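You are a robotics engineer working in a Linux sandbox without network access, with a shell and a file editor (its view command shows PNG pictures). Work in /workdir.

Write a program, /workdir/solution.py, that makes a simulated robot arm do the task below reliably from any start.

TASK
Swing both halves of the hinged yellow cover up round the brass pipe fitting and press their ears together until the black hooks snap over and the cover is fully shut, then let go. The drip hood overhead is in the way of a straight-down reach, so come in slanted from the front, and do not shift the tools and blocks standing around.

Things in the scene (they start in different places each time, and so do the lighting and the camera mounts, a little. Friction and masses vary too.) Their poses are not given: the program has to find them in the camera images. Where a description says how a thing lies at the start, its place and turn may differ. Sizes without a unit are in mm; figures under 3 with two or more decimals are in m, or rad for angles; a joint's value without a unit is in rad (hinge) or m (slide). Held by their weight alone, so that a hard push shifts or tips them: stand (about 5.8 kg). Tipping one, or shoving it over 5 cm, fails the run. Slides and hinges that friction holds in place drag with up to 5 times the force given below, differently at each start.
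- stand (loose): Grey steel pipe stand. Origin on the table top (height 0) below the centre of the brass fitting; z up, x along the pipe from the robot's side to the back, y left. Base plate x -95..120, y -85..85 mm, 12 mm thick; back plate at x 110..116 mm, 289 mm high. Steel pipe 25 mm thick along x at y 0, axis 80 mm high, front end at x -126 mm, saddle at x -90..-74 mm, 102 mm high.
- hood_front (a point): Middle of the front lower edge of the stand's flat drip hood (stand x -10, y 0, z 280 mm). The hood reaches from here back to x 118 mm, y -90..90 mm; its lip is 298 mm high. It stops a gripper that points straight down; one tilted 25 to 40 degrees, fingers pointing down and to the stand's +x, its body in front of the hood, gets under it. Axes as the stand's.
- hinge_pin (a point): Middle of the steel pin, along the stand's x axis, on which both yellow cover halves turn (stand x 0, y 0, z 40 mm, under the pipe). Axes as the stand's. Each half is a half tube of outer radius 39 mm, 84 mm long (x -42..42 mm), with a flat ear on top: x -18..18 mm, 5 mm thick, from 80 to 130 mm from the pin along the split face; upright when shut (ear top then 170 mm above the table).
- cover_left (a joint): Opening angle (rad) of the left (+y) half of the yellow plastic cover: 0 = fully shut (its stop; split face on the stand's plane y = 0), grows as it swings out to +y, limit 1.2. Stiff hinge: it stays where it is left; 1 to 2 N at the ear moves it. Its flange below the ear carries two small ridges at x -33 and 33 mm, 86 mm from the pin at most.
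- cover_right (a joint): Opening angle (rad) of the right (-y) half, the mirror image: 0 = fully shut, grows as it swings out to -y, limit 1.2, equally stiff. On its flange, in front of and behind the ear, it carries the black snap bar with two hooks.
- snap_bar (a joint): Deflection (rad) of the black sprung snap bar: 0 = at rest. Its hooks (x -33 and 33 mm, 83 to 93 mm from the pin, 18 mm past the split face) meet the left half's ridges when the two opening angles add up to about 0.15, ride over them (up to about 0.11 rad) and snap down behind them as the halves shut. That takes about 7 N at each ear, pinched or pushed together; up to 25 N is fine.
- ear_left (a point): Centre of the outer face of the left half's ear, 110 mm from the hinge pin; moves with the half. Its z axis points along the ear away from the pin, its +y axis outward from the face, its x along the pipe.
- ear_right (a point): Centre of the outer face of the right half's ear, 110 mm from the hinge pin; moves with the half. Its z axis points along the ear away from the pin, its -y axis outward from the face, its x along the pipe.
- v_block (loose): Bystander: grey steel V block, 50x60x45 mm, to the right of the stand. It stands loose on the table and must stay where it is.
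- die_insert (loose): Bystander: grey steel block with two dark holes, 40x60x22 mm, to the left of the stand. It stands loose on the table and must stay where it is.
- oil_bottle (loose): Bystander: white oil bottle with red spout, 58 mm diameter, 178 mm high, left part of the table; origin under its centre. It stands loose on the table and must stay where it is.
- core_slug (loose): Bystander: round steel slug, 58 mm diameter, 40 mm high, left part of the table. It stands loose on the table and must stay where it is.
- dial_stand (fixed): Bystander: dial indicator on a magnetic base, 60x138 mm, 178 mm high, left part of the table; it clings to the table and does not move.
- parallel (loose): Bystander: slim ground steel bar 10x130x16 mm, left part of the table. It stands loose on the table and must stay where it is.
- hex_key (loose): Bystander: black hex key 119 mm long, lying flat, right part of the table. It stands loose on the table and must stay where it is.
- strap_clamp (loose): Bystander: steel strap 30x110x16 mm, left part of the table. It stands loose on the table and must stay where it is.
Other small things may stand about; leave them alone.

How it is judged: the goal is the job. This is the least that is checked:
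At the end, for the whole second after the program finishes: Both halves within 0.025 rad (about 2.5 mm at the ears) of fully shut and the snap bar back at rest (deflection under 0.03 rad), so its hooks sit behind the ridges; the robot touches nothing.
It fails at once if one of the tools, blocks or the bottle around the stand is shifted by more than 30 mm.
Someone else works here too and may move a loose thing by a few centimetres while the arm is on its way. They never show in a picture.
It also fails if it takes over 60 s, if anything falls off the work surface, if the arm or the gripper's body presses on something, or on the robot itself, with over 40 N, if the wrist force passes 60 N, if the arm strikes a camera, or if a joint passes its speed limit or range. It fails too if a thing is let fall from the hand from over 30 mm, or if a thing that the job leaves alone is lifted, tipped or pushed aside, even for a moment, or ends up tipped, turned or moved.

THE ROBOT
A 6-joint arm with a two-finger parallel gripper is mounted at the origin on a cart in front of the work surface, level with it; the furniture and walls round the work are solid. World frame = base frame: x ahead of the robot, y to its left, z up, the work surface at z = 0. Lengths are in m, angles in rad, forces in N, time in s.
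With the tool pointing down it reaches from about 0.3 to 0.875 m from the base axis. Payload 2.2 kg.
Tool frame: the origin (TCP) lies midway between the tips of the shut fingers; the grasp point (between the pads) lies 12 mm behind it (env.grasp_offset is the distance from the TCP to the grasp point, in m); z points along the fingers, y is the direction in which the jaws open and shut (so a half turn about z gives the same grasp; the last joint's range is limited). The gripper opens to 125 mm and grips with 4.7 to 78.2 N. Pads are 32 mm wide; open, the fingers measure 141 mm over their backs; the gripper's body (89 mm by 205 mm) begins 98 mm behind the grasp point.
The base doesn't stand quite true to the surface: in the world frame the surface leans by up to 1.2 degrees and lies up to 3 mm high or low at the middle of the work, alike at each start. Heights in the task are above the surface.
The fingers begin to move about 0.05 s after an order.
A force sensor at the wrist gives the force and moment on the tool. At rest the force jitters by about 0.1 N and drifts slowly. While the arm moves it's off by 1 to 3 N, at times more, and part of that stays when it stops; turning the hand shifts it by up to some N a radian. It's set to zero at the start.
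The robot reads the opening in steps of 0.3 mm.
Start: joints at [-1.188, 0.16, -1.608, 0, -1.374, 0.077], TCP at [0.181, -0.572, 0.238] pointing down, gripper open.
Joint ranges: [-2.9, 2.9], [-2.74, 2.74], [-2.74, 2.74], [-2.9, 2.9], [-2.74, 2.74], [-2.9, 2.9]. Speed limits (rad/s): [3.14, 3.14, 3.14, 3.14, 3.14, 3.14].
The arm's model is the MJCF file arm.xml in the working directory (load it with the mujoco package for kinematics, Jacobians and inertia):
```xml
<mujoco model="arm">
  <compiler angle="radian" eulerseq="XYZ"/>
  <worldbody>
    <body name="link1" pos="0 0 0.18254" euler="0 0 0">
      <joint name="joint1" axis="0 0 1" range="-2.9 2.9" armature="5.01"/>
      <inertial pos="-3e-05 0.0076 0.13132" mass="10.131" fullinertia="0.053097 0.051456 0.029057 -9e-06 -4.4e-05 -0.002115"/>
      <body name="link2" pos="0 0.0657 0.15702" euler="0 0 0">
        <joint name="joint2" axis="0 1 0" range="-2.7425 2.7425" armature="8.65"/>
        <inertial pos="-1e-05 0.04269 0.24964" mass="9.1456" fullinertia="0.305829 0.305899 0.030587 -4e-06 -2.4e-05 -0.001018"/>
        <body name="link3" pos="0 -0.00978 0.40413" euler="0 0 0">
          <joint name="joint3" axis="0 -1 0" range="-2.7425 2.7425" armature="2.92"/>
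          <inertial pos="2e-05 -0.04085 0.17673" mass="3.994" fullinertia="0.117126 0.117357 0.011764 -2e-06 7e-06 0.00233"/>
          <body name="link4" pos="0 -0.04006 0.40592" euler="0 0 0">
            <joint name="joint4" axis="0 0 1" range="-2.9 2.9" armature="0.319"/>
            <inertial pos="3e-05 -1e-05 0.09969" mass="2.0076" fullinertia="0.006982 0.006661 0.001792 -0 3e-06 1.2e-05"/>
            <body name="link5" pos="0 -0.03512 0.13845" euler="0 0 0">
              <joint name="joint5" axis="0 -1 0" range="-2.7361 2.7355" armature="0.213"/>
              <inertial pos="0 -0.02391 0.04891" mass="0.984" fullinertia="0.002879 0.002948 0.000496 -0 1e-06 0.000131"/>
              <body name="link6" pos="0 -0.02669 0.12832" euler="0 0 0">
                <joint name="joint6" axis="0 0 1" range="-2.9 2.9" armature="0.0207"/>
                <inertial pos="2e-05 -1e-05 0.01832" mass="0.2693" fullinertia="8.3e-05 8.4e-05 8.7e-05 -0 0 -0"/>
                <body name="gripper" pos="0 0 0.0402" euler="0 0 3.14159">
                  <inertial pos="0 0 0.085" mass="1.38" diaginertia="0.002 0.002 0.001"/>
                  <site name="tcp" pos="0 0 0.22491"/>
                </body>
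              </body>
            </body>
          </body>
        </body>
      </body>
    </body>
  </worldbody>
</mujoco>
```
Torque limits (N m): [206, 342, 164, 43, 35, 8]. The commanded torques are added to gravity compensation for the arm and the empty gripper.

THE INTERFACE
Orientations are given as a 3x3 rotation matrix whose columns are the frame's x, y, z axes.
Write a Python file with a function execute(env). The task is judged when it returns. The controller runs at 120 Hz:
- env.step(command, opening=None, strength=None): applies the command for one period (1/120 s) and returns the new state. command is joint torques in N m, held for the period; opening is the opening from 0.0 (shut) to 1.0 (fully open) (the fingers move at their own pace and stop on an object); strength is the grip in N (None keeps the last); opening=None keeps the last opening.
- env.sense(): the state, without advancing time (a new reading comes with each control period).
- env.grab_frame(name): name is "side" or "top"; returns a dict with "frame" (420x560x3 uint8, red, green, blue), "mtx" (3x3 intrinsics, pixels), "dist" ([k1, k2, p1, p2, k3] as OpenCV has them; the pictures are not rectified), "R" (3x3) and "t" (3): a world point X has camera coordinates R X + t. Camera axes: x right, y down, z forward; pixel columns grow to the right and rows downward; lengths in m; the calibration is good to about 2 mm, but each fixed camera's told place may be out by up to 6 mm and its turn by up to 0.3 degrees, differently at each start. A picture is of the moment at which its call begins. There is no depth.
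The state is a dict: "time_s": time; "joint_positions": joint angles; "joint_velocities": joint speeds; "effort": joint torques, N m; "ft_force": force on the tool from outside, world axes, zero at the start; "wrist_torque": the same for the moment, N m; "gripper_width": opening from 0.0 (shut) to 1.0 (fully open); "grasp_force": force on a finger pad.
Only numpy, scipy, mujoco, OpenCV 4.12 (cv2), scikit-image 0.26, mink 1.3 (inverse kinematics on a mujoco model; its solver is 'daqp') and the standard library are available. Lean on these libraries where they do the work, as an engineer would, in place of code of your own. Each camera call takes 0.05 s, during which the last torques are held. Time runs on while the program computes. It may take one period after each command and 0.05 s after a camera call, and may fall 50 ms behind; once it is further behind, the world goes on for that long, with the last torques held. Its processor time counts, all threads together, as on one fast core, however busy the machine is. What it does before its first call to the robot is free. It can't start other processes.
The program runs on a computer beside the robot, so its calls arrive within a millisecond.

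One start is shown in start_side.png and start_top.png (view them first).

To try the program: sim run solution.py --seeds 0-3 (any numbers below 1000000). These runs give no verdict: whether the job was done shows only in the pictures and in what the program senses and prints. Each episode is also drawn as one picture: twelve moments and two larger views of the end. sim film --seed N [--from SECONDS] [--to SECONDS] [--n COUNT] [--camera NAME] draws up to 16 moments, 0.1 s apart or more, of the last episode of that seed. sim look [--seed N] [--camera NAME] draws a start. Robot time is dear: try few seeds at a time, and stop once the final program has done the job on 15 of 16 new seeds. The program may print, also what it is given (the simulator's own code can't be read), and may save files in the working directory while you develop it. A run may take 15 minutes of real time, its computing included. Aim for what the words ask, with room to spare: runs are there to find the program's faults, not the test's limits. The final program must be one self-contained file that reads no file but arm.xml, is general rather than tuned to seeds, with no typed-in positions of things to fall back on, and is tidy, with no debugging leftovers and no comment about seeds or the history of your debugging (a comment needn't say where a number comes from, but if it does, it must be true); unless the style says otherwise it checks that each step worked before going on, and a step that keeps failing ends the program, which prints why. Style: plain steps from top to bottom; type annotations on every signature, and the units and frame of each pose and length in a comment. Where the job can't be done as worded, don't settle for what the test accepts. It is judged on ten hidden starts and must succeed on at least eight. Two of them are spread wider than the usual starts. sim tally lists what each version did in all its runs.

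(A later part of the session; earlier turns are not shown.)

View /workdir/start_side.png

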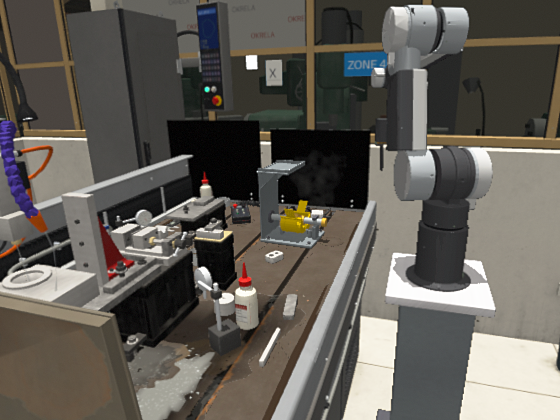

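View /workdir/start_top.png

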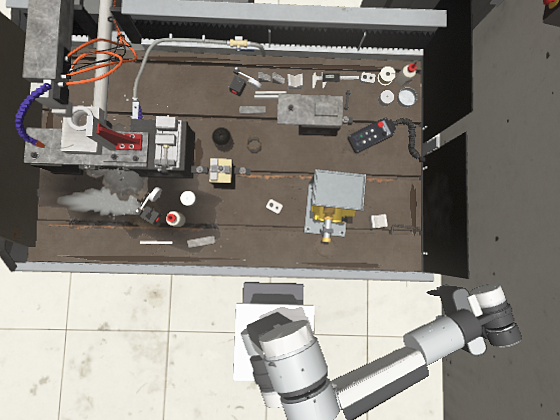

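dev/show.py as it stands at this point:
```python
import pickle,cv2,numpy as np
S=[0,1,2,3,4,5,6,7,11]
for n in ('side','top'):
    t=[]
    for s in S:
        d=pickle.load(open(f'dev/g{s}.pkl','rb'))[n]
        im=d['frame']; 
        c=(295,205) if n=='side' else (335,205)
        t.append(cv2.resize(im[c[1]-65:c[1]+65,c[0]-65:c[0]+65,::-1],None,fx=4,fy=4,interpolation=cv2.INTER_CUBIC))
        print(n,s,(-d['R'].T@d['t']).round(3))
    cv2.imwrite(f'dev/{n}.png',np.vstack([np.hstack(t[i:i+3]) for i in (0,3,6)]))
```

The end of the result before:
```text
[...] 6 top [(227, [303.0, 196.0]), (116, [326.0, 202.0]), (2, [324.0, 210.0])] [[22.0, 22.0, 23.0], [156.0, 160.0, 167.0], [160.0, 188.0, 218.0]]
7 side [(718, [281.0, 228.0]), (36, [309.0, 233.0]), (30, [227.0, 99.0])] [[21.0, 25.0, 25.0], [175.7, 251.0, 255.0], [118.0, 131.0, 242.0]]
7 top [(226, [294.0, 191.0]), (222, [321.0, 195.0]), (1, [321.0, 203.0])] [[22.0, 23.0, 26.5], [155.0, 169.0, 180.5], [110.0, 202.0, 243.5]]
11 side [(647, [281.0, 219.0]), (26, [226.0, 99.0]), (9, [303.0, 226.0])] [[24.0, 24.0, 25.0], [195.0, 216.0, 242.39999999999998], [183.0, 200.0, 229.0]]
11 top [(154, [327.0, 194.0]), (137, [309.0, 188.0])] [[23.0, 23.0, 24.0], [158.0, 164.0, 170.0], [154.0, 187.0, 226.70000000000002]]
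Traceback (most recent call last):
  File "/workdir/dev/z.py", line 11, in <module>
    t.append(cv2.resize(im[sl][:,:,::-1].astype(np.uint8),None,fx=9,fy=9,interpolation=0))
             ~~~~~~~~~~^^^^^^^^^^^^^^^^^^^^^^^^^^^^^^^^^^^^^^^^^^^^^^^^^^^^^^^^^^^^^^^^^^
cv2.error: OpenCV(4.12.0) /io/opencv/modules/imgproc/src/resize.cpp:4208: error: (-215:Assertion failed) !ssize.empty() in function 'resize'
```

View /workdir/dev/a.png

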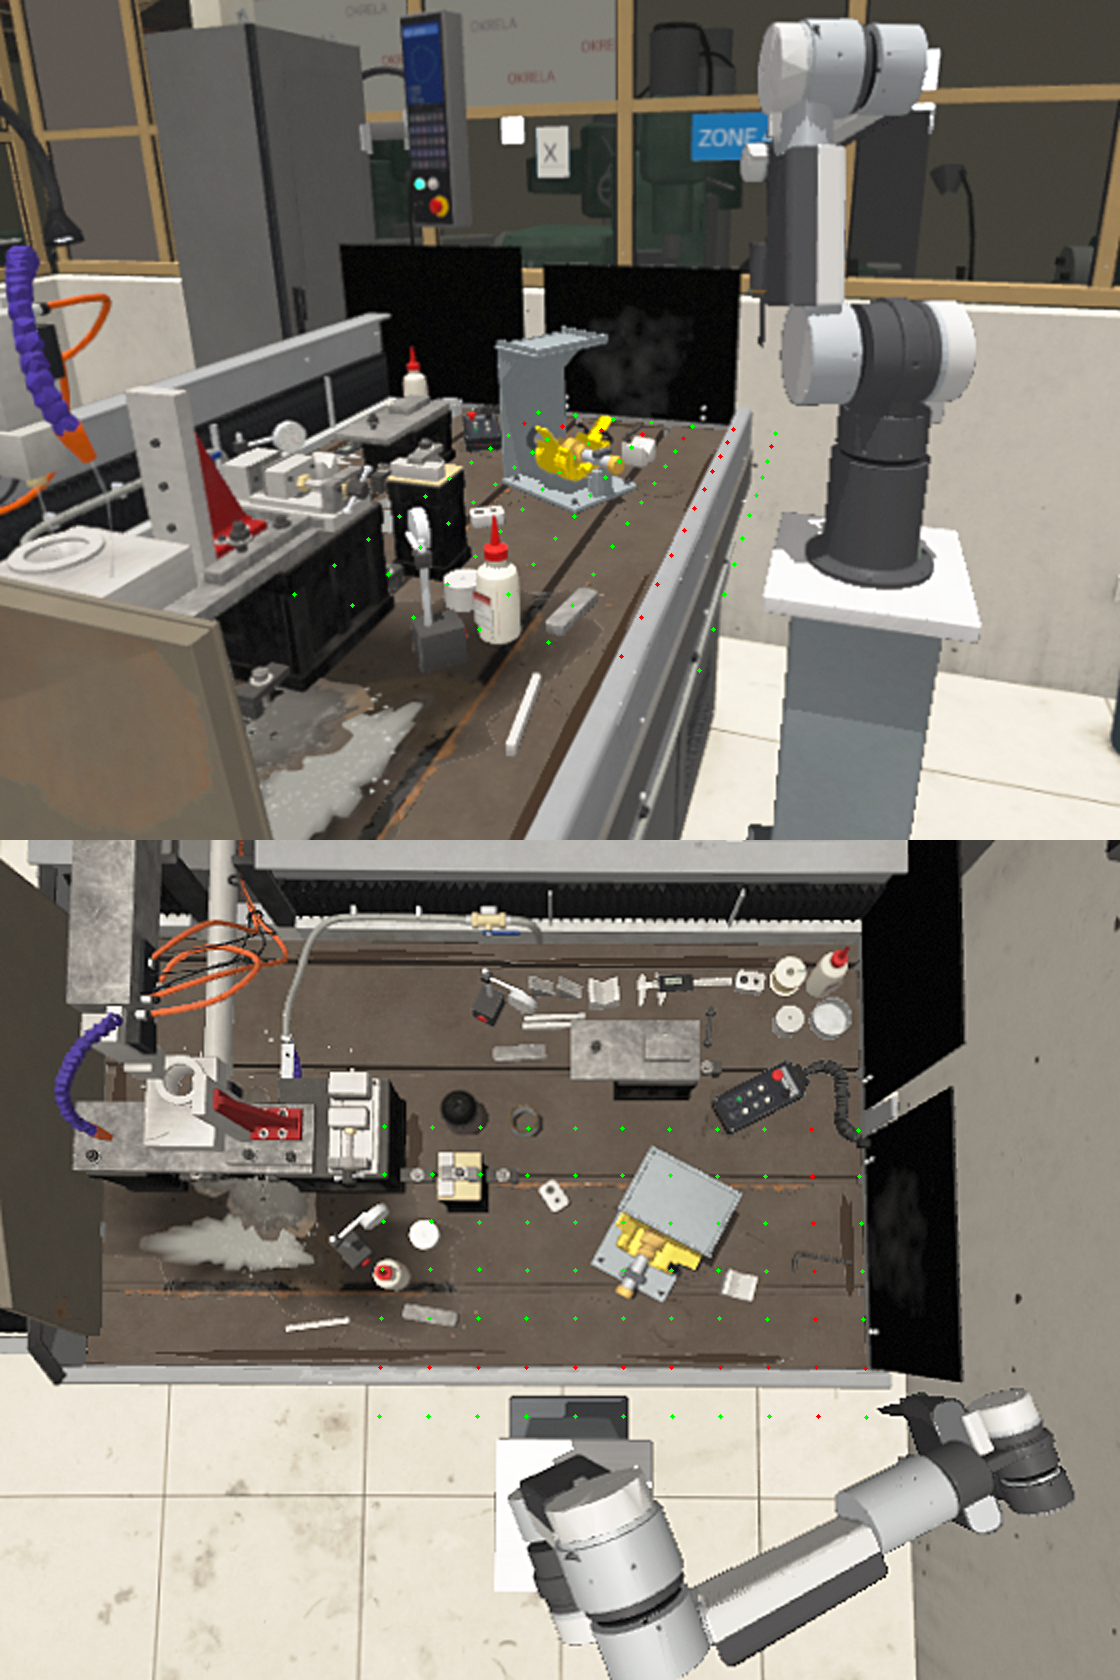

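```bash
cd /workdir; cat > dev/vision.py <<'E'
from dataclasses import dataclass
from itertools import product
from typing import Any, Callable

import cv2
import numpy as np
from scipy.optimize import approx_fprime, least_squares
from scipy.spatial.transform import Rotation

LEFT, RIGHT = 1, -1  # sign of the stand's y on each half's side

# Stand geometry: stand frame, m.
PIN_HEIGHT = 0.040
PIPE_HEIGHT = 0.080
EAR_TIP = 0.130  # from the pin
EAR_THICKNESS = 0.005


class StepFailed(Exception):
    """A step did not work; the message says why."""


@dataclass
class Stand:
    """What the cameras tell of the stand."""

    origin: np.ndarray  # world frame, m
    yaw: float  # about the world's z, rad
    angles: dict[int, float]  # opening angle of the LEFT and RIGHT half, rad

    @property
    def turn(self) -> Rotation:
        """Orientation of the stand in the world frame."""
        return Rotation.from_rotvec([0.0, 0.0, self.yaw])

    def to_world(self, points: np.ndarray) -> np.ndarray:
        """Stand frame (m) to world frame (m)."""
        return self.turn.apply(points) + self.origin


def swing(points: np.ndarray, side: int, angle: float) -> np.ndarray:
    """Points on a half (along the pipe, outward, up from the pin; m) in the stand frame (m), opened by angle (rad)."""
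    x, out, up = np.transpose(points)
    cos, sin = np.cos(angle), np.sin(angle)
    return np.transpose([x, side * (out * cos + up * sin), PIN_HEIGHT + up * cos - out * sin])


def box(x: tuple[float, float], y: tuple[float, float], z: tuple[float, float]) -> np.ndarray:
    """Corners of a box with these extents (m)."""
    return np.array(list(product(x, y, z)))


def tube(x: tuple[float, float], height: float, radius: float, arc: float = 2 * np.pi) -> np.ndarray:
    """Rim points of a cylinder along x at y = 0 (m), from its bottom round by arc (rad) through +y."""
    return np.array([(end, radius * np.sin(a), height - radius * np.cos(a))
                     for end in x for a in np.linspace(0.0, arc, 11)])


# Convex parts for drawing the stand (m). Those of a half are as swing() takes them, the others in the stand frame.
HALF = (tube((-0.042, 0.042), PIPE_HEIGHT - PIN_HEIGHT, 0.039, np.pi),
        box((-0.038, 0.038), (0.0, EAR_THICKNESS), (0.075, 0.085)),
        box((-0.018, 0.018), (0.0, EAR_THICKNESS), (0.080, EAR_TIP)))
HOOKS = (box((-0.038, -0.028), (-0.018, 0.008), (0.083, 0.093)), box((0.028, 0.038), (-0.018, 0.008), (0.083, 0.093)))
BASE = box((-0.095, 0.120), (-0.085, 0.085), (0.0, 0.012))
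HOOD = box((-0.010, 0.118), (-0.090, 0.090), (0.280, 0.298))
FITTING = tube((-0.034, 0.034), PIPE_HEIGHT, 0.020)
PIPE = tube((-0.112, -0.034), PIPE_HEIGHT, 0.0125)
PIPE_CAP = tube((-0.126, -0.112), PIPE_HEIGHT, 0.015)
YELLOW, GREY, BLACK = (255, 0), (0, 255), (0, 0)  # brass counts as yellow


def parts(stand: Stand) -> list[tuple[np.ndarray, tuple[int, int]]]:
    """The stand's parts (stand frame, m) and their colours, far to near as seen from the left or above."""
    left, right = stand.angles[LEFT], stand.angles[RIGHT]
    return [(BASE, GREY),
            *((swing(part, RIGHT, right), YELLOW) for part in HALF),
            *((swing(part, RIGHT, right), BLACK) for part in HOOKS),
            (FITTING, YELLOW), (PIPE, GREY), (PIPE_CAP, YELLOW),
            *((swing(part, LEFT, left), YELLOW) for part in HALF),
            (HOOD, GREY)]


def project(shot: dict[str, Any], points: np.ndarray) -> np.ndarray:
    """World points (m) to pixels."""
    return cv2.projectPoints(points, cv2.Rodrigues(shot["R"])[0], shot["t"], shot["mtx"], shot["dist"])[0][:, 0]


def back_project(shot: dict[str, Any], pixel: np.ndarray, height: float) -> np.ndarray:
    """The world point (m) at this height (m) that is seen at the pixel."""
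    ray = shot["R"].T @ np.append(cv2.undistortPoints(pixel.reshape(1, 1, 2), shot["mtx"], shot["dist"]), 1.0)
    eye = -shot["R"].T @ shot["t"]
    return eye + ray * (height - eye[2]) / ray[2]


def find_cover(top: dict[str, Any]) -> np.ndarray:
    """Rough place of the cover (world frame, m): the middle of the largest yellow patch seen from above."""
    yellow = cv2.inRange(cv2.cvtColor(top["frame"], cv2.COLOR_RGB2HSV), (20, 135, 70), (35, 255, 255))
    joined = cv2.morphologyEx(yellow, cv2.MORPH_CLOSE, np.ones((15, 15), np.uint8))
    count, _, stats, centres = cv2.connectedComponentsWithStats(joined)
    if count < 2 or stats[1:, cv2.CC_STAT_AREA].max() < 50:
        raise StepFailed("no yellow cover in the top picture")
    return back_project(top, centres[1 + stats[1:, cv2.CC_STAT_AREA].argmax()], PIPE_HEIGHT)


class View:
    """A window of one picture round the cover, as shares of yellow and grey, to compare with a drawn stand."""

    FINE = 3  # drawn pixels per picture pixel

    def __init__(self, shot: dict[str, Any], centre: np.ndarray, size: int) -> None:
        """centre: world frame, m; size: pixels."""
        self.shot, self.size = shot, size
        self.corner = np.round(project(shot, centre[None])[0]) - size // 2
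        window = cv2.getRectSubPix(shot["frame"], (size, size), tuple(self.corner + (size - 1) / 2))
        hue, saturation, value = cv2.split(cv2.cvtColor(window, cv2.COLOR_RGB2HSV).astype(np.float32))
        red, _, blue = cv2.split(window.astype(np.float32))
        yellow = np.clip((saturation - 95) / 55, 0, 1) * (hue >= 15) * (hue <= 36) * (value > 60)
        grey = np.clip(((blue + 1) / (red + 1) - 0.80) / 0.12, 0, 1)
        self.seen = np.dstack([yellow, grey])
        self.weight = np.ones_like(self.seen)

    def pixels(self, stand: Stand, points: np.ndarray) -> np.ndarray:
        """Stand frame (m) to window pixels."""
        return project(self.shot, stand.to_world(points)) - self.corner

    def draw(self, stand: Stand, shift: np.ndarray) -> np.ndarray:
        """Shares of yellow and grey that the stand would give, shifted by so many pixels."""
        shapes, colours = zip(*parts(stand))
        fine = (self.pixels(stand, np.vstack(shapes)) + shift + 0.5) * self.FINE - 0.5
        outlines = np.split(np.int32(fine * 16), np.cumsum([len(shape) for shape in shapes])[:-1])
        canvas = np.zeros((self.size * self.FINE, self.size * self.FINE, 2), np.uint8)
        for outline, colour in zip(outlines, colours):
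            cv2.fillConvexPoly(canvas, cv2.convexHull(outline), colour, shift=4)
        return cv2.resize(canvas, (self.size, self.size), interpolation=cv2.INTER_AREA) / np.float32(255)

    def mismatch(self, stand: Stand, shift: np.ndarray) -> np.ndarray:
        """Smoothed difference between the drawing and the picture."""
        return cv2.GaussianBlur((self.draw(stand, shift) - self.seen) * self.weight, (0, 0), 1.2)[::2, ::2].ravel()

    def grey_only_near_hood(self, stand: Stand) -> None:
        """Leave out the grey of the arm and of the things around."""
        near = np.zeros((self.size, self.size), np.uint8)
        cv2.fillConvexPoly(near, cv2.convexHull(np.int32(self.pixels(stand, HOOD))), 1)
        self.weight[..., 1] = cv2.dilate(near, np.ones((11, 11), np.uint8))


def locate(top_shot: dict[str, Any], side_shot: dict[str, Any], keep_alive: Callable[[], None]) -> Stand:
    """Fit the stand's pose and both opening angles to the two pictures."""
    centre = find_cover(top_shot)
    top, side = View(top_shot, centre, 130), View(side_shot, centre, 100)
    side.weight[..., 1] = 0.0
    no_shift = np.zeros(2)

    # Unknowns: world x, y (m), yaw, left and right angle (rad), and the side picture's shift (pixels).
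    steps = np.array([0.0015, 0.0015, 0.015, 0.03, 0.03, 0.4, 0.4])

    def as_stand(unknowns: np.ndarray) -> Stand:
        x, y, yaw, left, right = unknowns[:5]
        return Stand(np.array([x, y, 0.0]), yaw, {LEFT: left, RIGHT: right})

    def mismatch(unknowns: np.ndarray) -> np.ndarray:
        keep_alive()
        stand, shift = as_stand(unknowns), unknowns[5:]
        return np.concatenate([top.mismatch(stand, no_shift), side.mismatch(stand, shift), 0.1 * shift])

    def best(guesses: list[np.ndarray]) -> np.ndarray:
        return min(guesses, key=lambda guess: np.sum(mismatch(guess) ** 2))

    def refine(guess: np.ndarray) -> np.ndarray:
        return guess + steps * least_squares(
            lambda d: mismatch(guess + steps * d), np.zeros(len(guess)),
            lambda d: approx_fprime(d, lambda e: mismatch(guess + steps * e), 1.0),
            method="lm", ftol=2e-3, max_nfev=10).x

    fit = best([np.array([centre[0] + 0.015 * np.cos(yaw), centre[1] + 0.015 * np.sin(yaw), yaw, 0.5, 0.5, 0.0, 0.0])
                for yaw in np.arange(-1.5, 1.51, 0.15)])
    fit = refine(fit)
    top.grey_only_near_hood(as_stand(fit))
    for index in (3, 4):
        fit = best([np.where(np.arange(len(fit)) == index, angle, fit) for angle in np.arange(0.0, 1.21, 0.1)])
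    fit = refine(fit)
    stand = as_stand(fit)
    global DBG; DBG=(top,side,fit,as_stand(fit))
    return stand
E
cat > dev/tv.py <<'E'
import sys,pickle,time,cv2,numpy as np
sys.path.insert(0,'dev'); import vision as V
cv2.setNumThreads(1)
T=[]
for s in (0,1,2,3,4,5,6,7,11):
    d=pickle.load(open(f'dev/g{s}.pkl','rb')); n=[0]
    def ka(): n[0]+=1
    t=time.perf_counter(); st=V.locate(d['top'],d['side'],ka); t=time.perf_counter()-t
    top,side,fit,st=V.DBG
    row=[];io=[]
    for v,sh,c in ((top,np.zeros(2),np.s_[20:100,25:105]),(side,fit[5:],np.s_[15:75,20:80])):
        dr=v.draw(st,sh); x,y=v.corner.astype(int)
        io.append(np.minimum(dr,v.seen).sum((0,1))/dr.sum((0,1)))
        raw=v.shot['frame'][y:y+v.size,x:x+v.size,::-1]
        a=np.dstack([dr[...,0],v.seen[...,0],v.seen[...,0]*0]); a[...,2]=np.abs(dr-v.seen)[...,1]*v.weight[...,1]
        row+=[cv2.resize(i[c],(240,240),interpolation=0) for i in (raw,(a*255).astype(np.uint8))]
    print(s,fit.round(3),n,round(t,2),np.round(io,2).ravel())
    T.append(np.hstack(row))
T.append(T[0]*0)
cv2.imwrite('dev/a.png',np.hstack([np.vstack(T[:5]),np.vstack(T[5:])]))
E
OMP_NUM_THREADS=1 python dev/tv.py
```

View /workdir/dev/a.png

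```text
0 [ 0.558 -0.147 -0.477  0.617  0.813  0.887  1.86 ] [131] 0.13 [0.85 0.96 0.87 0.97]
1 [ 0.541  0.011  0.084  0.412  0.665  0.291 -1.289] [119] 0.11 [0.92 0.95 0.95 0.96]
2 [ 0.534 -0.138 -0.432  0.622  0.678 -0.649  1.123] [121] 0.11 [0.87 0.96 0.92 0.97]
3 [ 0.516 -0.16  -0.143  0.537  0.741  0.205 -2.004] [129] 0.12 [0.86 0.95 0.94 0.97]
4 [ 0.481 -0.152 -0.483  0.62   0.43  -1.976  0.304] [123] 0.12 [0.83 0.95 0.91 0.94]
5 [ 0.558 -0.107 -0.353  0.826  0.858 -0.339 -0.741] [140] 0.14 [0.88 0.94 0.92 0.94]
6 [ 0.55  -0.133 -0.262  0.826  0.526  0.812 -0.617] [140] 0.13 [0.8  0.97 0.94 0.97]
7 [ 0.567 -0.112 -0.178  0.783  0.837  0.229 -0.592] [131] 0.13 [0.89 0.95 0.93 0.97]
11 [ 0.577 -0.157 -0.401  0.464  0.508 -0.404  0.554] [131] 0.13 [0.85 0.95 0.93 0.84]
```

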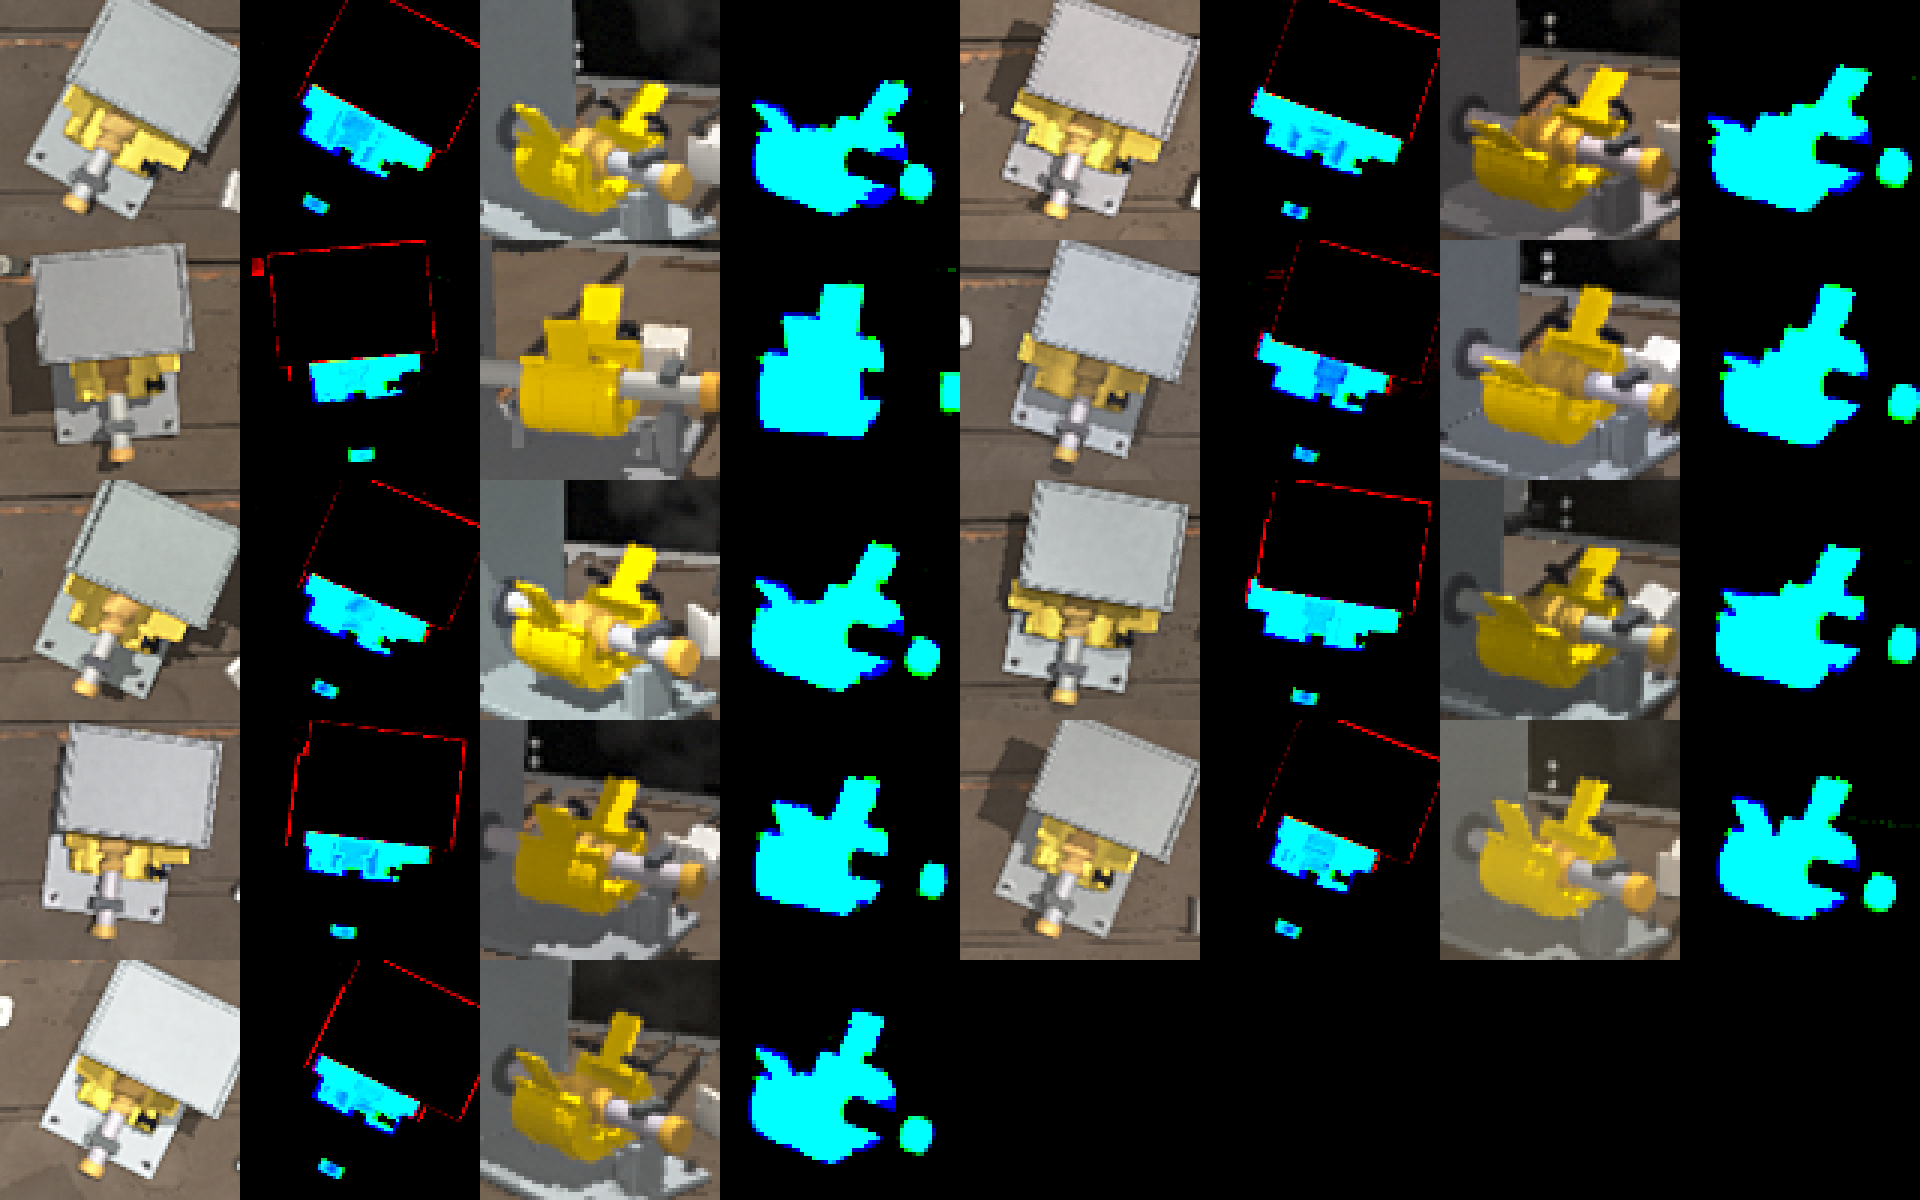

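```bash
cd /workdir; cat > solution.py <<'E'
"""Shut the hinged yellow cover round the pipe fitting.

The stand's pose and both opening angles come from fitting a drawing of the stand to the two camera pictures.
The backs of the shut fingers swing each half nearly upright, then the jaws pinch the two ears together while
the hand gives way sideways. World frame = robot base frame. Lengths in m, angles in rad, forces in N.
"""
import time
from dataclasses import dataclass
from itertools import product
from typing import Any, Callable

import cv2
import mink
import mujoco
import numpy as np
from scipy.optimize import approx_fprime, least_squares
from scipy.spatial.transform import Rotation

DT = 1 / 120  # control period, s
LEFT, RIGHT = 1, -1  # sign of the stand's y on each half's side
NAMES = {LEFT: "left", RIGHT: "right"}

# The stand, m.
PIN_HEIGHT = 0.040  # above the table
PIPE_HEIGHT = 0.080  # above the table
EAR_TIP = 0.130  # from the pin
EAR_THICKNESS = 0.005

# The gripper, m.
FULL_OPENING = 0.125
FINGER_THICKNESS = 0.008

# The plan.
TILT = np.radians(35)  # of the fingers from straight down towards the stand's +x, rad
LOOKOUT = np.array([-0.110, 0.0, 0.320])  # TCP above the hood's lip and clear of both views: stand frame, m
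LOOKOUT_TILT = np.radians(27)  # rad
REACH_X = 0.003  # TCP along the pipe when at the ears: stand frame, m
OVERLAP = 0.021  # how far the TCP goes down past an ear's tip, m
RUN_IN = 0.080  # straight approach along the fingers, m
SWING_LEAD = 0.18  # a swing starts this far outside the half, rad
SWING_END = 0.17  # and leaves the half at this angle, rad
PINCHABLE = 0.32  # the open jaws pass round a half at this angle with room to spare, rad
GRIP = 22.0  # N
LIGHT_GRIP = 4.7  # too weak to snap the hooks, N
SHUT_WIDTH = 2 * EAR_THICKNESS + 0.002  # most that the jaws may read on the ears of a shut cover, m
BUMP_FORCE = 12.0  # ends a move through free space, N
PUSH_FORCE = 25.0  # ends a swing or a pinch, N
TRIES = 3
LAST_START = 48.0  # no try starts later than this, s


class StepFailed(Exception):
    """A step did not work; the message says why."""


@dataclass
class Pose:
    """A pose of the TCP in the world frame."""

    position: np.ndarray  # m
    turn: Rotation

    def backed(self, distance: float) -> "Pose":
        """This pose drawn back along the fingers by distance (m)."""
        return Pose(self.position - self.turn.apply([0.0, 0.0, distance]), self.turn)


@dataclass
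class Stand:
    """What the cameras tell of the stand."""

    origin: np.ndarray  # world frame, m
    yaw: float  # about the world's z, rad
    angles: dict[int, float]  # opening angle of the LEFT and RIGHT half, rad

    def to_world(self, points: np.ndarray) -> np.ndarray:
        """Stand frame (m) to world frame (m)."""
        return Rotation.from_euler("z", self.yaw).apply(points) + self.origin

    def tool_pose(self, point: np.ndarray, tilt: float = TILT, roll: float = 0.0) -> Pose:
        """TCP at point (stand frame, m), jaws across the pipe, fingers tilted (rad), hand leant to +y by roll (rad)."""
        return Pose(self.to_world(point), Rotation.from_euler("xyxz", [np.pi, -tilt, -roll, self.yaw]))


# ---------------------------------------------------------------- The stand's shape


def on_half(points: np.ndarray, side: int, angle: float) -> np.ndarray:
    """Points of a half (along the pipe, outward, up from the pin; m) in the stand frame (m), opened by angle (rad)."""
    x, out, up = np.transpose(points)
    cos, sin = np.cos(angle), np.sin(angle)
    return np.transpose([x, side * (out * cos + up * sin), PIN_HEIGHT + up * cos - out * sin])


def box(x: tuple[float, float], y: tuple[float, float], z: tuple[float, float]) -> np.ndarray:
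    """Corners of a box with these extents (m)."""
    return np.array(list(product(x, y, z)))


def tube(x: tuple[float, float], height: float, radius: float, arc: float = 2 * np.pi) -> np.ndarray:
    """Rim points of a cylinder along x at y = 0 (m), from its bottom round by arc (rad) through +y."""
    return np.array([(end, radius * np.sin(a), height - radius * np.cos(a))
                     for end in x for a in np.linspace(0.0, arc, 11)])


# Convex parts, m. HALF and HOOKS are as on_half() takes them, the others are in the stand frame.
HALF = (tube((-0.042, 0.042), PIPE_HEIGHT - PIN_HEIGHT, 0.039, np.pi),
        box((-0.038, 0.038), (0.0, EAR_THICKNESS), (0.075, 0.085)),
        box((-0.018, 0.018), (0.0, EAR_THICKNESS), (0.080, EAR_TIP)))
HOOKS = (box((-0.038, -0.028), (-0.018, 0.008), (0.083, 0.093)),
         box((0.028, 0.038), (-0.018, 0.008), (0.083, 0.093)))
BASE = box((-0.095, 0.120), (-0.085, 0.085), (0.0, 0.012))
HOOD = box((-0.010, 0.118), (-0.090, 0.090), (0.280, 0.298))
SADDLE = box((-0.090, -0.074), (-0.020, 0.020), (0.012, 0.102))
FITTING = tube((-0.034, 0.034), PIPE_HEIGHT, 0.020)
PIPE = tube((-0.112, -0.034), PIPE_HEIGHT, 0.0125)
PIPE_CAP = tube((-0.126, -0.112), PIPE_HEIGHT, 0.015)
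YELLOW, GREY, BLACK = (255, 0), (0, 255), (0, 0)  # brass counts as yellow


def parts(stand: Stand) -> list[tuple[np.ndarray, tuple[int, int]]]:
    """The stand's parts (stand frame, m) and their colours, far to near as seen from the left or from above."""
    left, right = stand.angles[LEFT], stand.angles[RIGHT]
    return [(BASE, GREY),
            *((on_half(part, RIGHT, right), YELLOW) for part in HALF),
            *((on_half(part, RIGHT, right), BLACK) for part in HOOKS),
            (FITTING, YELLOW), (PIPE, GREY), (SADDLE, GREY), (PIPE_CAP, YELLOW),
            *((on_half(part, LEFT, left), YELLOW) for part in HALF),
            (HOOD, GREY)]


# ---------------------------------------------------------------- Seeing


def project(shot: dict[str, Any], points: np.ndarray) -> np.ndarray:
    """World points (m) to pixels."""
    return cv2.projectPoints(points, cv2.Rodrigues(shot["R"])[0], shot["t"], shot["mtx"], shot["dist"])[0][:, 0]


def back_project(shot: dict[str, Any], pixel: np.ndarray, height: float) -> np.ndarray:
    """The world point (m) at this height (m) that is seen at the pixel."""
    ray = shot["R"].T @ np.append(cv2.undistortPoints(pixel.reshape(1, 1, 2), shot["mtx"], shot["dist"]), 1.0)
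    eye = -shot["R"].T @ shot["t"]
    return eye + ray * (height - eye[2]) / ray[2]


def find_cover(top: dict[str, Any]) -> np.ndarray:
    """Rough place of the cover (world frame, m): the middle of the largest yellow patch seen from above."""
    yellow = cv2.inRange(cv2.cvtColor(top["frame"], cv2.COLOR_RGB2HSV), (20, 130, 70), (35, 255, 255))
    joined = cv2.morphologyEx(yellow, cv2.MORPH_CLOSE, np.ones((15, 15), np.uint8))
    count, _, stats, centres = cv2.connectedComponentsWithStats(joined)
    if count < 2 or stats[1:, cv2.CC_STAT_AREA].max() < 40:
        raise StepFailed("no yellow cover in the top picture")
    return back_project(top, centres[1 + stats[1:, cv2.CC_STAT_AREA].argmax()], PIPE_HEIGHT)


class View:
    """A window of one picture round the cover, as shares of yellow and grey, to compare with a drawn stand."""

    FINE = 3  # drawn pixels per picture pixel

    def __init__(self, shot: dict[str, Any], centre: np.ndarray, size: int) -> None:
        """centre: world frame, m; size: pixels."""
        self.shot, self.size = shot, size
        self.corner = np.round(project(shot, centre[None])[0]) - size // 2
        window = cv2.getRectSubPix(shot["frame"], (size, size), tuple(self.corner + (size - 1) / 2))
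        hue, saturation, value = cv2.split(cv2.cvtColor(window, cv2.COLOR_RGB2HSV).astype(np.float32))
        yellow = np.clip((saturation - 95) / 55, 0, 1) * (hue >= 15) * (hue <= 36) * (value > 60)
        blueness = (window[..., 2] + 1.0) / (window[..., 0] + 1.0)
        grey = np.clip((blueness / np.percentile(blueness, 30) - 1.10) / 0.16, 0, 1)  # bluer than the brown table
        self.seen = np.dstack([yellow, grey]).astype(np.float32)
        self.weight = np.ones_like(self.seen)

    def pixels(self, stand: Stand, points: np.ndarray) -> np.ndarray:
        """Stand frame (m) to window pixels."""
        return project(self.shot, stand.to_world(points)) - self.corner

    def draw(self, stand: Stand, shift: np.ndarray) -> np.ndarray:
        """Shares of yellow and grey that the stand would give, shifted by so many pixels."""
        shapes, colours = zip(*parts(stand))
        fine = (self.pixels(stand, np.vstack(shapes)) + shift + 0.5) * self.FINE - 0.5
        outlines = np.split(np.int32(fine * 16), np.cumsum([len(shape) for shape in shapes])[:-1])
        canvas = np.zeros((self.size * self.FINE, self.size * self.FINE, 2), np.uint8)
        for outline, colour in zip(outlines, colours):
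            cv2.fillConvexPoly(canvas, cv2.convexHull(outline), colour, shift=4)
        return cv2.resize(canvas, (self.size, self.size), interpolation=cv2.INTER_AREA) / np.float32(255)

    def mismatch(self, stand: Stand, shift: np.ndarray) -> np.ndarray:
        """Smoothed difference between the drawing and the picture."""
        return cv2.GaussianBlur((self.draw(stand, shift) - self.seen) * self.weight, (0, 0), 1.2)[::2, ::2].ravel()

    def agreement(self, stand: Stand, shift: np.ndarray) -> float:
        """Intersection over union of the drawing and the picture."""
        drawn, seen = self.draw(stand, shift) * self.weight, self.seen * self.weight
        return float(np.minimum(drawn, seen).sum() / np.maximum(drawn, seen).sum())

    def heed_grey_only_near_hood(self, stand: Stand) -> None:
        """Leave out the grey of the arm and of the things around."""
        near = np.zeros((self.size, self.size), np.uint8)
        cv2.fillConvexPoly(near, cv2.convexHull(np.int32(self.pixels(stand, HOOD))), 1)
        self.weight[..., 1] = cv2.dilate(near, np.ones((11, 11), np.uint8))


def share_camera_error(top: dict[str, Any], side: dict[str, Any], point: np.ndarray, shift: np.ndarray) -> np.ndarray:
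    """Likeliest correction (world frame, m) of a point (world frame, m) that the side camera sees shift pixels off."""
    pixel_error, height_error = 1.2, 0.003  # expected: of each camera in pixels, of the table's height in m

    def errors(offset: np.ndarray) -> np.ndarray:
        in_top, in_side = (np.diff(project(shot, np.array([point, point + offset])), axis=0)[0] for shot in (top, side))
        return np.r_[in_top / pixel_error, (in_side - shift) / pixel_error, offset[2] / height_error]

    return least_squares(errors, np.zeros(3), method="lm").x


def locate(top_shot: dict[str, Any], side_shot: dict[str, Any], keep_alive: Callable[[], None]) -> Stand:
    """Fit the stand's pose and both opening angles to the two pictures."""
    centre = find_cover(top_shot)
    top, side = View(top_shot, centre, 130), View(side_shot, centre, 100)
    side.weight[..., 1] = 0.0  # from the side the stand's grey does not stand out
    no_shift = np.zeros(2)

    # Unknowns: world x, y (m), yaw, left and right angle (rad), and the side picture's shift (pixels).
    steps = np.array([0.0015, 0.0015, 0.015, 0.03, 0.03, 0.4, 0.4])

    def as_stand(unknowns: np.ndarray) -> Stand:
        x, y, yaw, left, right = unknowns[:5]
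        return Stand(np.array([x, y, 0.0]), yaw, {LEFT: left, RIGHT: right})

    def mismatch(unknowns: np.ndarray) -> np.ndarray:
        keep_alive()
        stand, shift = as_stand(unknowns), unknowns[5:]
        return np.concatenate([top.mismatch(stand, no_shift), side.mismatch(stand, shift), 0.1 * shift])

    def best(guesses: list[np.ndarray]) -> np.ndarray:
        return min(guesses, key=lambda guess: np.sum(mismatch(guess) ** 2))

    def refine(guess: np.ndarray) -> np.ndarray:
        def stepped(counts: np.ndarray) -> np.ndarray:
            return mismatch(guess + steps * counts)

        return guess + steps * least_squares(stepped, np.zeros(len(guess)), lambda c: approx_fprime(c, stepped, 1.0),
                                             method="lm", ftol=2e-3, max_nfev=12).x

    behind = 0.015  # the hood hides the back of the cover, so its middle lies behind that of the patch, m
    fit = refine(best([np.array([centre[0] + behind * np.cos(yaw), centre[1] + behind * np.sin(yaw), yaw, 0.5, 0.5, 0, 0])
                       for yaw in np.arange(-1.5, 1.51, 0.15)]))
    top.heed_grey_only_near_hood(as_stand(fit))
    for index in (3, 4):
        fit = best([np.where(np.arange(len(fit)) == index, angle, fit) for angle in np.arange(0.0, 1.21, 0.1)])
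    fit = refine(fit)

    stand, shift = as_stand(fit), fit[5:]
    agreement = min(top.agreement(stand, no_shift), side.agreement(stand, shift))
    if agreement < 0.6:
        raise StepFailed(f"the pictures do not match the stand's shape (agreement {agreement:.2f})")
    stand.origin += share_camera_error(top_shot, side_shot, centre, shift)
    return stand


# ---------------------------------------------------------------- Moving


class Robot:
    """Torque control of the arm along a TCP path, with the gripper, the force sensor and the cameras."""

    RATE = 28.0  # natural frequency of the joint servo, rad/s

    def __init__(self, env: Any) -> None:
        self.env = env
        self.model = mujoco.MjModel.from_xml_path("arm.xml")
        self.data = mujoco.MjData(self.model)
        self.plan = mink.Configuration(self.model)
        self.task = mink.FrameTask("tcp", "site", position_cost=1.0, orientation_cost=0.3)
        self.limits = [mink.ConfigurationLimit(self.model, min_distance_from_limits=0.05),
                       mink.VelocityLimit(self.model, {f"joint{i}": 2.0 for i in range(1, 7)})]
        self.state = env.sense()
        self.plan.update(self.state["joint_positions"])
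        start = self.plan.get_transform_frame_to_world("tcp", "site")
        self.target = Pose(start.translation(), Rotation.from_matrix(start.rotation().as_matrix()))
        self.opening, self.grip = FULL_OPENING, GRIP  # m, N
        self.error_sum = np.zeros(6)  # rad s
        self.smooth_force, self.force_zero = np.zeros(3), np.zeros(3)  # world axes, N
        self.last_step = time.process_time()

    @property
    def force(self) -> np.ndarray:
        """Force on the tool since the last tare: world axes, N."""
        return self.smooth_force - self.force_zero

    @property
    def width(self) -> float:
        """Gap between the pads, m."""
        return self.state["gripper_width"] * FULL_OPENING

    def step(self) -> None:
        """Servo to the target for one control period."""
        self.task.set_target(mink.SE3.from_rotation_and_translation(
            mink.SO3.from_matrix(self.target.turn.as_matrix()), self.target.position))
        speed = mink.solve_ik(self.plan, [self.task], DT, "daqp", damping=1e-5, limits=self.limits)
        error = self.plan.q - self.state["joint_positions"]
        self.plan.integrate_inplace(speed, DT)
        self.error_sum = np.clip(self.error_sum + error * DT, -0.01, 0.01)
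        acceleration = (self.RATE ** 2 * (error + 4.0 * self.error_sum)
                        + 1.7 * self.RATE * (speed - self.state["joint_velocities"]))
        self.data.qpos[:] = self.state["joint_positions"]
        mujoco.mj_forward(self.model, self.data)
        torque = np.zeros(6)
        mujoco.mj_mulM(self.model, self.data, torque, acceleration)
        self.state = self.env.step(torque, opening=self.opening / FULL_OPENING, strength=self.grip)
        self.smooth_force += 0.3 * (self.state["ft_force"] - self.smooth_force)
        self.last_step = time.process_time()

    def hold(self, seconds: float) -> None:
        """Stay at the target."""
        for _ in range(round(seconds / DT)):
            self.step()

    def keep_alive(self) -> None:
        """Keep the servo running during a long computation."""
        if time.process_time() - self.last_step > DT / 2:
            self.step()

    def tare(self) -> None:
        """Come to rest and take the present force as zero."""
        self.hold(0.25)
        self.force_zero = self.smooth_force.copy()

    def follow(self, path: Callable[[float], Pose], seconds: float, force_limit: float = np.inf) -> None:
        """Run along path(0..1) with a smooth start and stop; stop and fail if the force passes the limit (N)."""
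        for t in np.linspace(0.0, 1.0, round(seconds / DT)):
            self.target = path(t ** 3 * (10 - 15 * t + 6 * t ** 2))
            self.step()
            if np.linalg.norm(self.force) > force_limit:
                raise StepFailed(f"the hand met more than {force_limit:.0f} N on its way")

    def move(self, goal: Pose, speed: float, force_limit: float = np.inf) -> None:
        """Go straight to goal at this mean speed (m/s)."""
        start = self.target
        travel, turn = goal.position - start.position, (goal.turn * start.turn.inv()).as_rotvec()
        seconds = max(np.linalg.norm(travel) / speed, np.linalg.norm(turn) / 0.45, 0.4)
        self.follow(lambda s: Pose(start.position + s * travel, Rotation.from_rotvec(s * turn) * start.turn),
                    seconds, force_limit)
        if np.linalg.norm(self.data.site("tcp").xpos - goal.position) > 0.015:
            raise StepFailed(f"the arm did not reach {goal.position.round(3)}")

    def set_jaws(self, opening: float) -> None:
        """Open or shut the empty jaws to this gap (m) and wait for them."""
        self.opening = opening
        for _ in range(round(2.5 / DT)):
            if abs(self.width - opening) < 0.002:
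                return
            self.step()
        raise StepFailed(f"the jaws stopped at {self.width * 1000:.0f} mm instead of {opening * 1000:.0f} mm")

    def look(self) -> Stand:
        """Come to rest and find the stand."""
        self.hold(0.2)
        top = self.env.grab_frame("top")
        self.hold(0.05)
        side = self.env.grab_frame("side")
        self.hold(0.05)
        return locate(top, side, self.keep_alive)


# ---------------------------------------------------------------- The steps


def survey(robot: Robot, stand: Stand) -> Stand:
    """Go to the lookout in front of the stand and find the stand afresh."""
    robot.move(stand.tool_pose(LOOKOUT, LOOKOUT_TILT), 0.22)
    return robot.look()


def run_in(robot: Robot, stand: Stand, goal: Pose, opening: float) -> None:
    """Come in slanted to goal with the jaws at opening (m), unless the stand has been moved meanwhile."""
    robot.opening = opening
    robot.move(goal.backed(RUN_IN), 0.15)
    robot.set_jaws(opening)
    if np.linalg.norm(robot.look().origin - stand.origin) > 0.008:
        raise StepFailed("the stand has been moved")
    robot.tare()
    robot.move(goal, 0.07, BUMP_FORCE)
    robot.tare()


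def swing_pose(stand: Stand, side: int, angle: float) -> Pose:
    """Pose in which the back of the shut fingers lies on the tip of this half's ear, opened by angle (rad)."""
    roll = angle / 3  # leaning with the ear keeps the push from jamming along it, rad
    tip = on_half(np.array([REACH_X, EAR_THICKNESS, EAR_TIP]), side, angle)  # stand frame, m
    outward = np.array([0.0, side * np.cos(roll), -np.sin(roll)])
    upward = np.array([0.0, side * np.sin(roll), np.cos(roll)])
    return stand.tool_pose(tip + FINGER_THICKNESS * outward - OVERLAP * upward, TILT, side * roll)


def swing_up(robot: Robot, stand: Stand, side: int) -> None:
    """Push one half round its hinge until it is nearly upright."""
    start = stand.angles[side] + SWING_LEAD
    run_in(robot, stand, swing_pose(stand, side, start), 0.0)
    robot.follow(lambda s: swing_pose(stand, side, start + s * (SWING_END - start)),
                 0.6 + (start - SWING_END) / 0.6, PUSH_FORCE)
    robot.move(swing_pose(stand, side, SWING_END + 0.08), 0.05)
    robot.move(robot.target.backed(RUN_IN), 0.12)


def squeeze(robot: Robot, grip: float) -> float:
    """Shut the jaws slowly with this grip (N) while the hand gives way sideways; return the gap left (m)."""
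    across = robot.target.turn.apply([0.0, 1.0, 0.0])  # the jaws' direction, world axes
    robot.grip = grip
    robot.opening = robot.width
    for _ in range(round((robot.width / 0.04 + 0.8) / DT)):
        robot.opening = max(robot.opening - 0.04 * DT, 0.0)
        sideways = robot.force @ across
        give = 0.004 * (sideways - np.clip(sideways, -2.0, 2.0))  # m/s
        robot.target = Pose(robot.target.position + across * give * DT, robot.target.turn)
        robot.step()
        if np.linalg.norm(robot.force) > PUSH_FORCE:
            raise StepFailed("the pinch pushes the stand")
    return robot.width


def pinch(robot: Robot, stand: Stand) -> None:
    """Press the ears together, then feel with a light grip that they stay together."""
    run_in(robot, stand, stand.tool_pose(np.array([REACH_X, 0.0, PIN_HEIGHT + EAR_TIP - OVERLAP])), FULL_OPENING)
    pressed = squeeze(robot, GRIP)
    robot.set_jaws(pressed + 0.016)
    released = squeeze(robot, LIGHT_GRIP)
    print(f"gap over the ears: {pressed * 1000:.1f} mm pressed, {released * 1000:.1f} mm after release")
    if not 1.5 * EAR_THICKNESS < released < SHUT_WIDTH:
        raise StepFailed("the ears are not together")
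    robot.set_jaws(0.050)
    robot.move(robot.target.backed(RUN_IN), 0.12)


def execute(env: Any) -> None:
    """Swing up the right half, swing up the left half, pinch the ears, back away."""
    cv2.setNumThreads(1)
    robot = Robot(env)
    robot.opening = 0.0
    stand = survey(robot, robot.look())
    for side in (RIGHT, LEFT):
        if stand.angles[side] > PINCHABLE:
            swing_up(robot, stand, side)
            stand = survey(robot, stand)
    pinch(robot, stand)
    stand = survey(robot, stand)
E
cat > dev/mk.py <<'E'
# builds dev/run.py = solution.py + logging
src=open('/workdir/solution.py').read()
src+='''

import pickle, os
_LOG=[];_SH=[]
_step=Robot.step
def _s(self):
    _step(self); s=self.state
    _LOG.append(np.r_[s['time_s'],s['joint_positions'],self.plan.q,self.data.site('tcp').xpos,self.target.position,self.force,self.width,s['grasp_force'],s['joint_velocities']])
Robot.step=_s
_loc=locate
def locate(a,b,k):
    _SH.append((a,b,_LOG[-1][0])); st=_loc(a,b,k)
    print('  t=%.1f look'%_LOG[-1][0],st.origin.round(4),round(st.yaw,3),np.round([st.angles[1],st.angles[-1]],2)); return st
_fol=Robot.follow
def _f(self,p,s,fl=np.inf):
    i=len(_LOG)
    try: _fol(self,p,s,fl)
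    finally:
        L=np.array(_LOG[i:])
        if fl<1e3: print('  t=%.1f guarded(%d) Fmax %.1f err %.1f'%(L[-1,0],fl,np.linalg.norm(L[:,19:22],axis=1).max(),1e3*np.linalg.norm(L[-1,13:16]-L[-1,16:19])))
Robot.follow=_f
_sq=squeeze
def squeeze(r,g):
    i=len(_LOG);p=r.data.site('tcp').xpos.copy()
    try: return _sq(r,g)
    finally:
        L=np.array(_LOG[i:]); print('  t=%.1f squeeze Fmax %.1f Fend'%(L[-1,0],np.linalg.norm(L[:,19:22],axis=1).max()),L[-1,19:22].round(1),'grasp %.1f shift %.1f'%(L[-1,23],-1e3*(L[-1,13:16]-p)@r.target.turn.apply([0,1,0])))
_ex=execute
def execute(env):
    try: _ex(env)
    finally:
        L=np.array(_LOG); print('  qmin',L[:,1:7].min(0).round(2),'qmax',L[:,1:7].max(0).round(2))
        n='/workdir/dev/log_%d.pkl'%abs(_SH[0][0]['t'][0]*1e6); print(' ',n)
        pickle.dump((L,_SH),open(n,'wb'))
'''
open('/workdir/dev/run.py','w').write(src)
E
python dev/mk.py; sim run dev/run.py --seeds 0-0
```

```text
seed 0: stopped at 0.67 s: the program stopped with an error, or used up its computing time (0.67 s)
  peaks (forces smoothed over 0.04 s; joint_speed as a share of its limit): {'wrist_N': 0.63, 'joint_speed': 0.0}
  printed:
    Traceback (most recent call last):
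      File "/workdir/dev/run.py", line 475, in execute
        try: _ex(env)
             ~~~^^^^^
      File "/workdir/dev/run.py", line 439, in execute
        stand = survey(robot, robot.look())
      File "/workdir/dev/run.py", line 370, in survey
        robot.move(stand.tool_pose(LOOKOUT, LOOKOUT_TILT), 0.22)
                   ~~~~~~~~~~~~~~~^^^^^^^^^^^^^^^^^^^^^^^
      File "/workdir/dev/run.py", line 82, in tool_pose
        return Pose(self.to_world(point), Rotation.from_euler("xyxz", [np.pi, -tilt, -roll, self.yaw]))
                                          ~~~~~~~~~~~~~~~~~~~^^^^^^^^^^^^^^^^^^^^^^^^^^^^^^^^^^^^^^^^^
      File "scipy/spatial/transform/_rotation.pyx", line 1413, in scipy.spatial.transform._rotation.Rotation.from_euler
    ValueError: Expected axis specification to be a non-empty string of upto 3 characters, got xyxz
      t=0.7 look [ 0.555 -0.146 -0.002] -0.481 [0.62 0.81]
      qmin [-1.19  0.17 -1.62  0.   -1.37  0.08] qmax [-1.19  0.17 -1.62  0.   -1.37  0.08]
      /workdir/dev/log_33555.pkl
seed 0 drawn, picture: /workdir/pics/film_20_0.png
1 run
```

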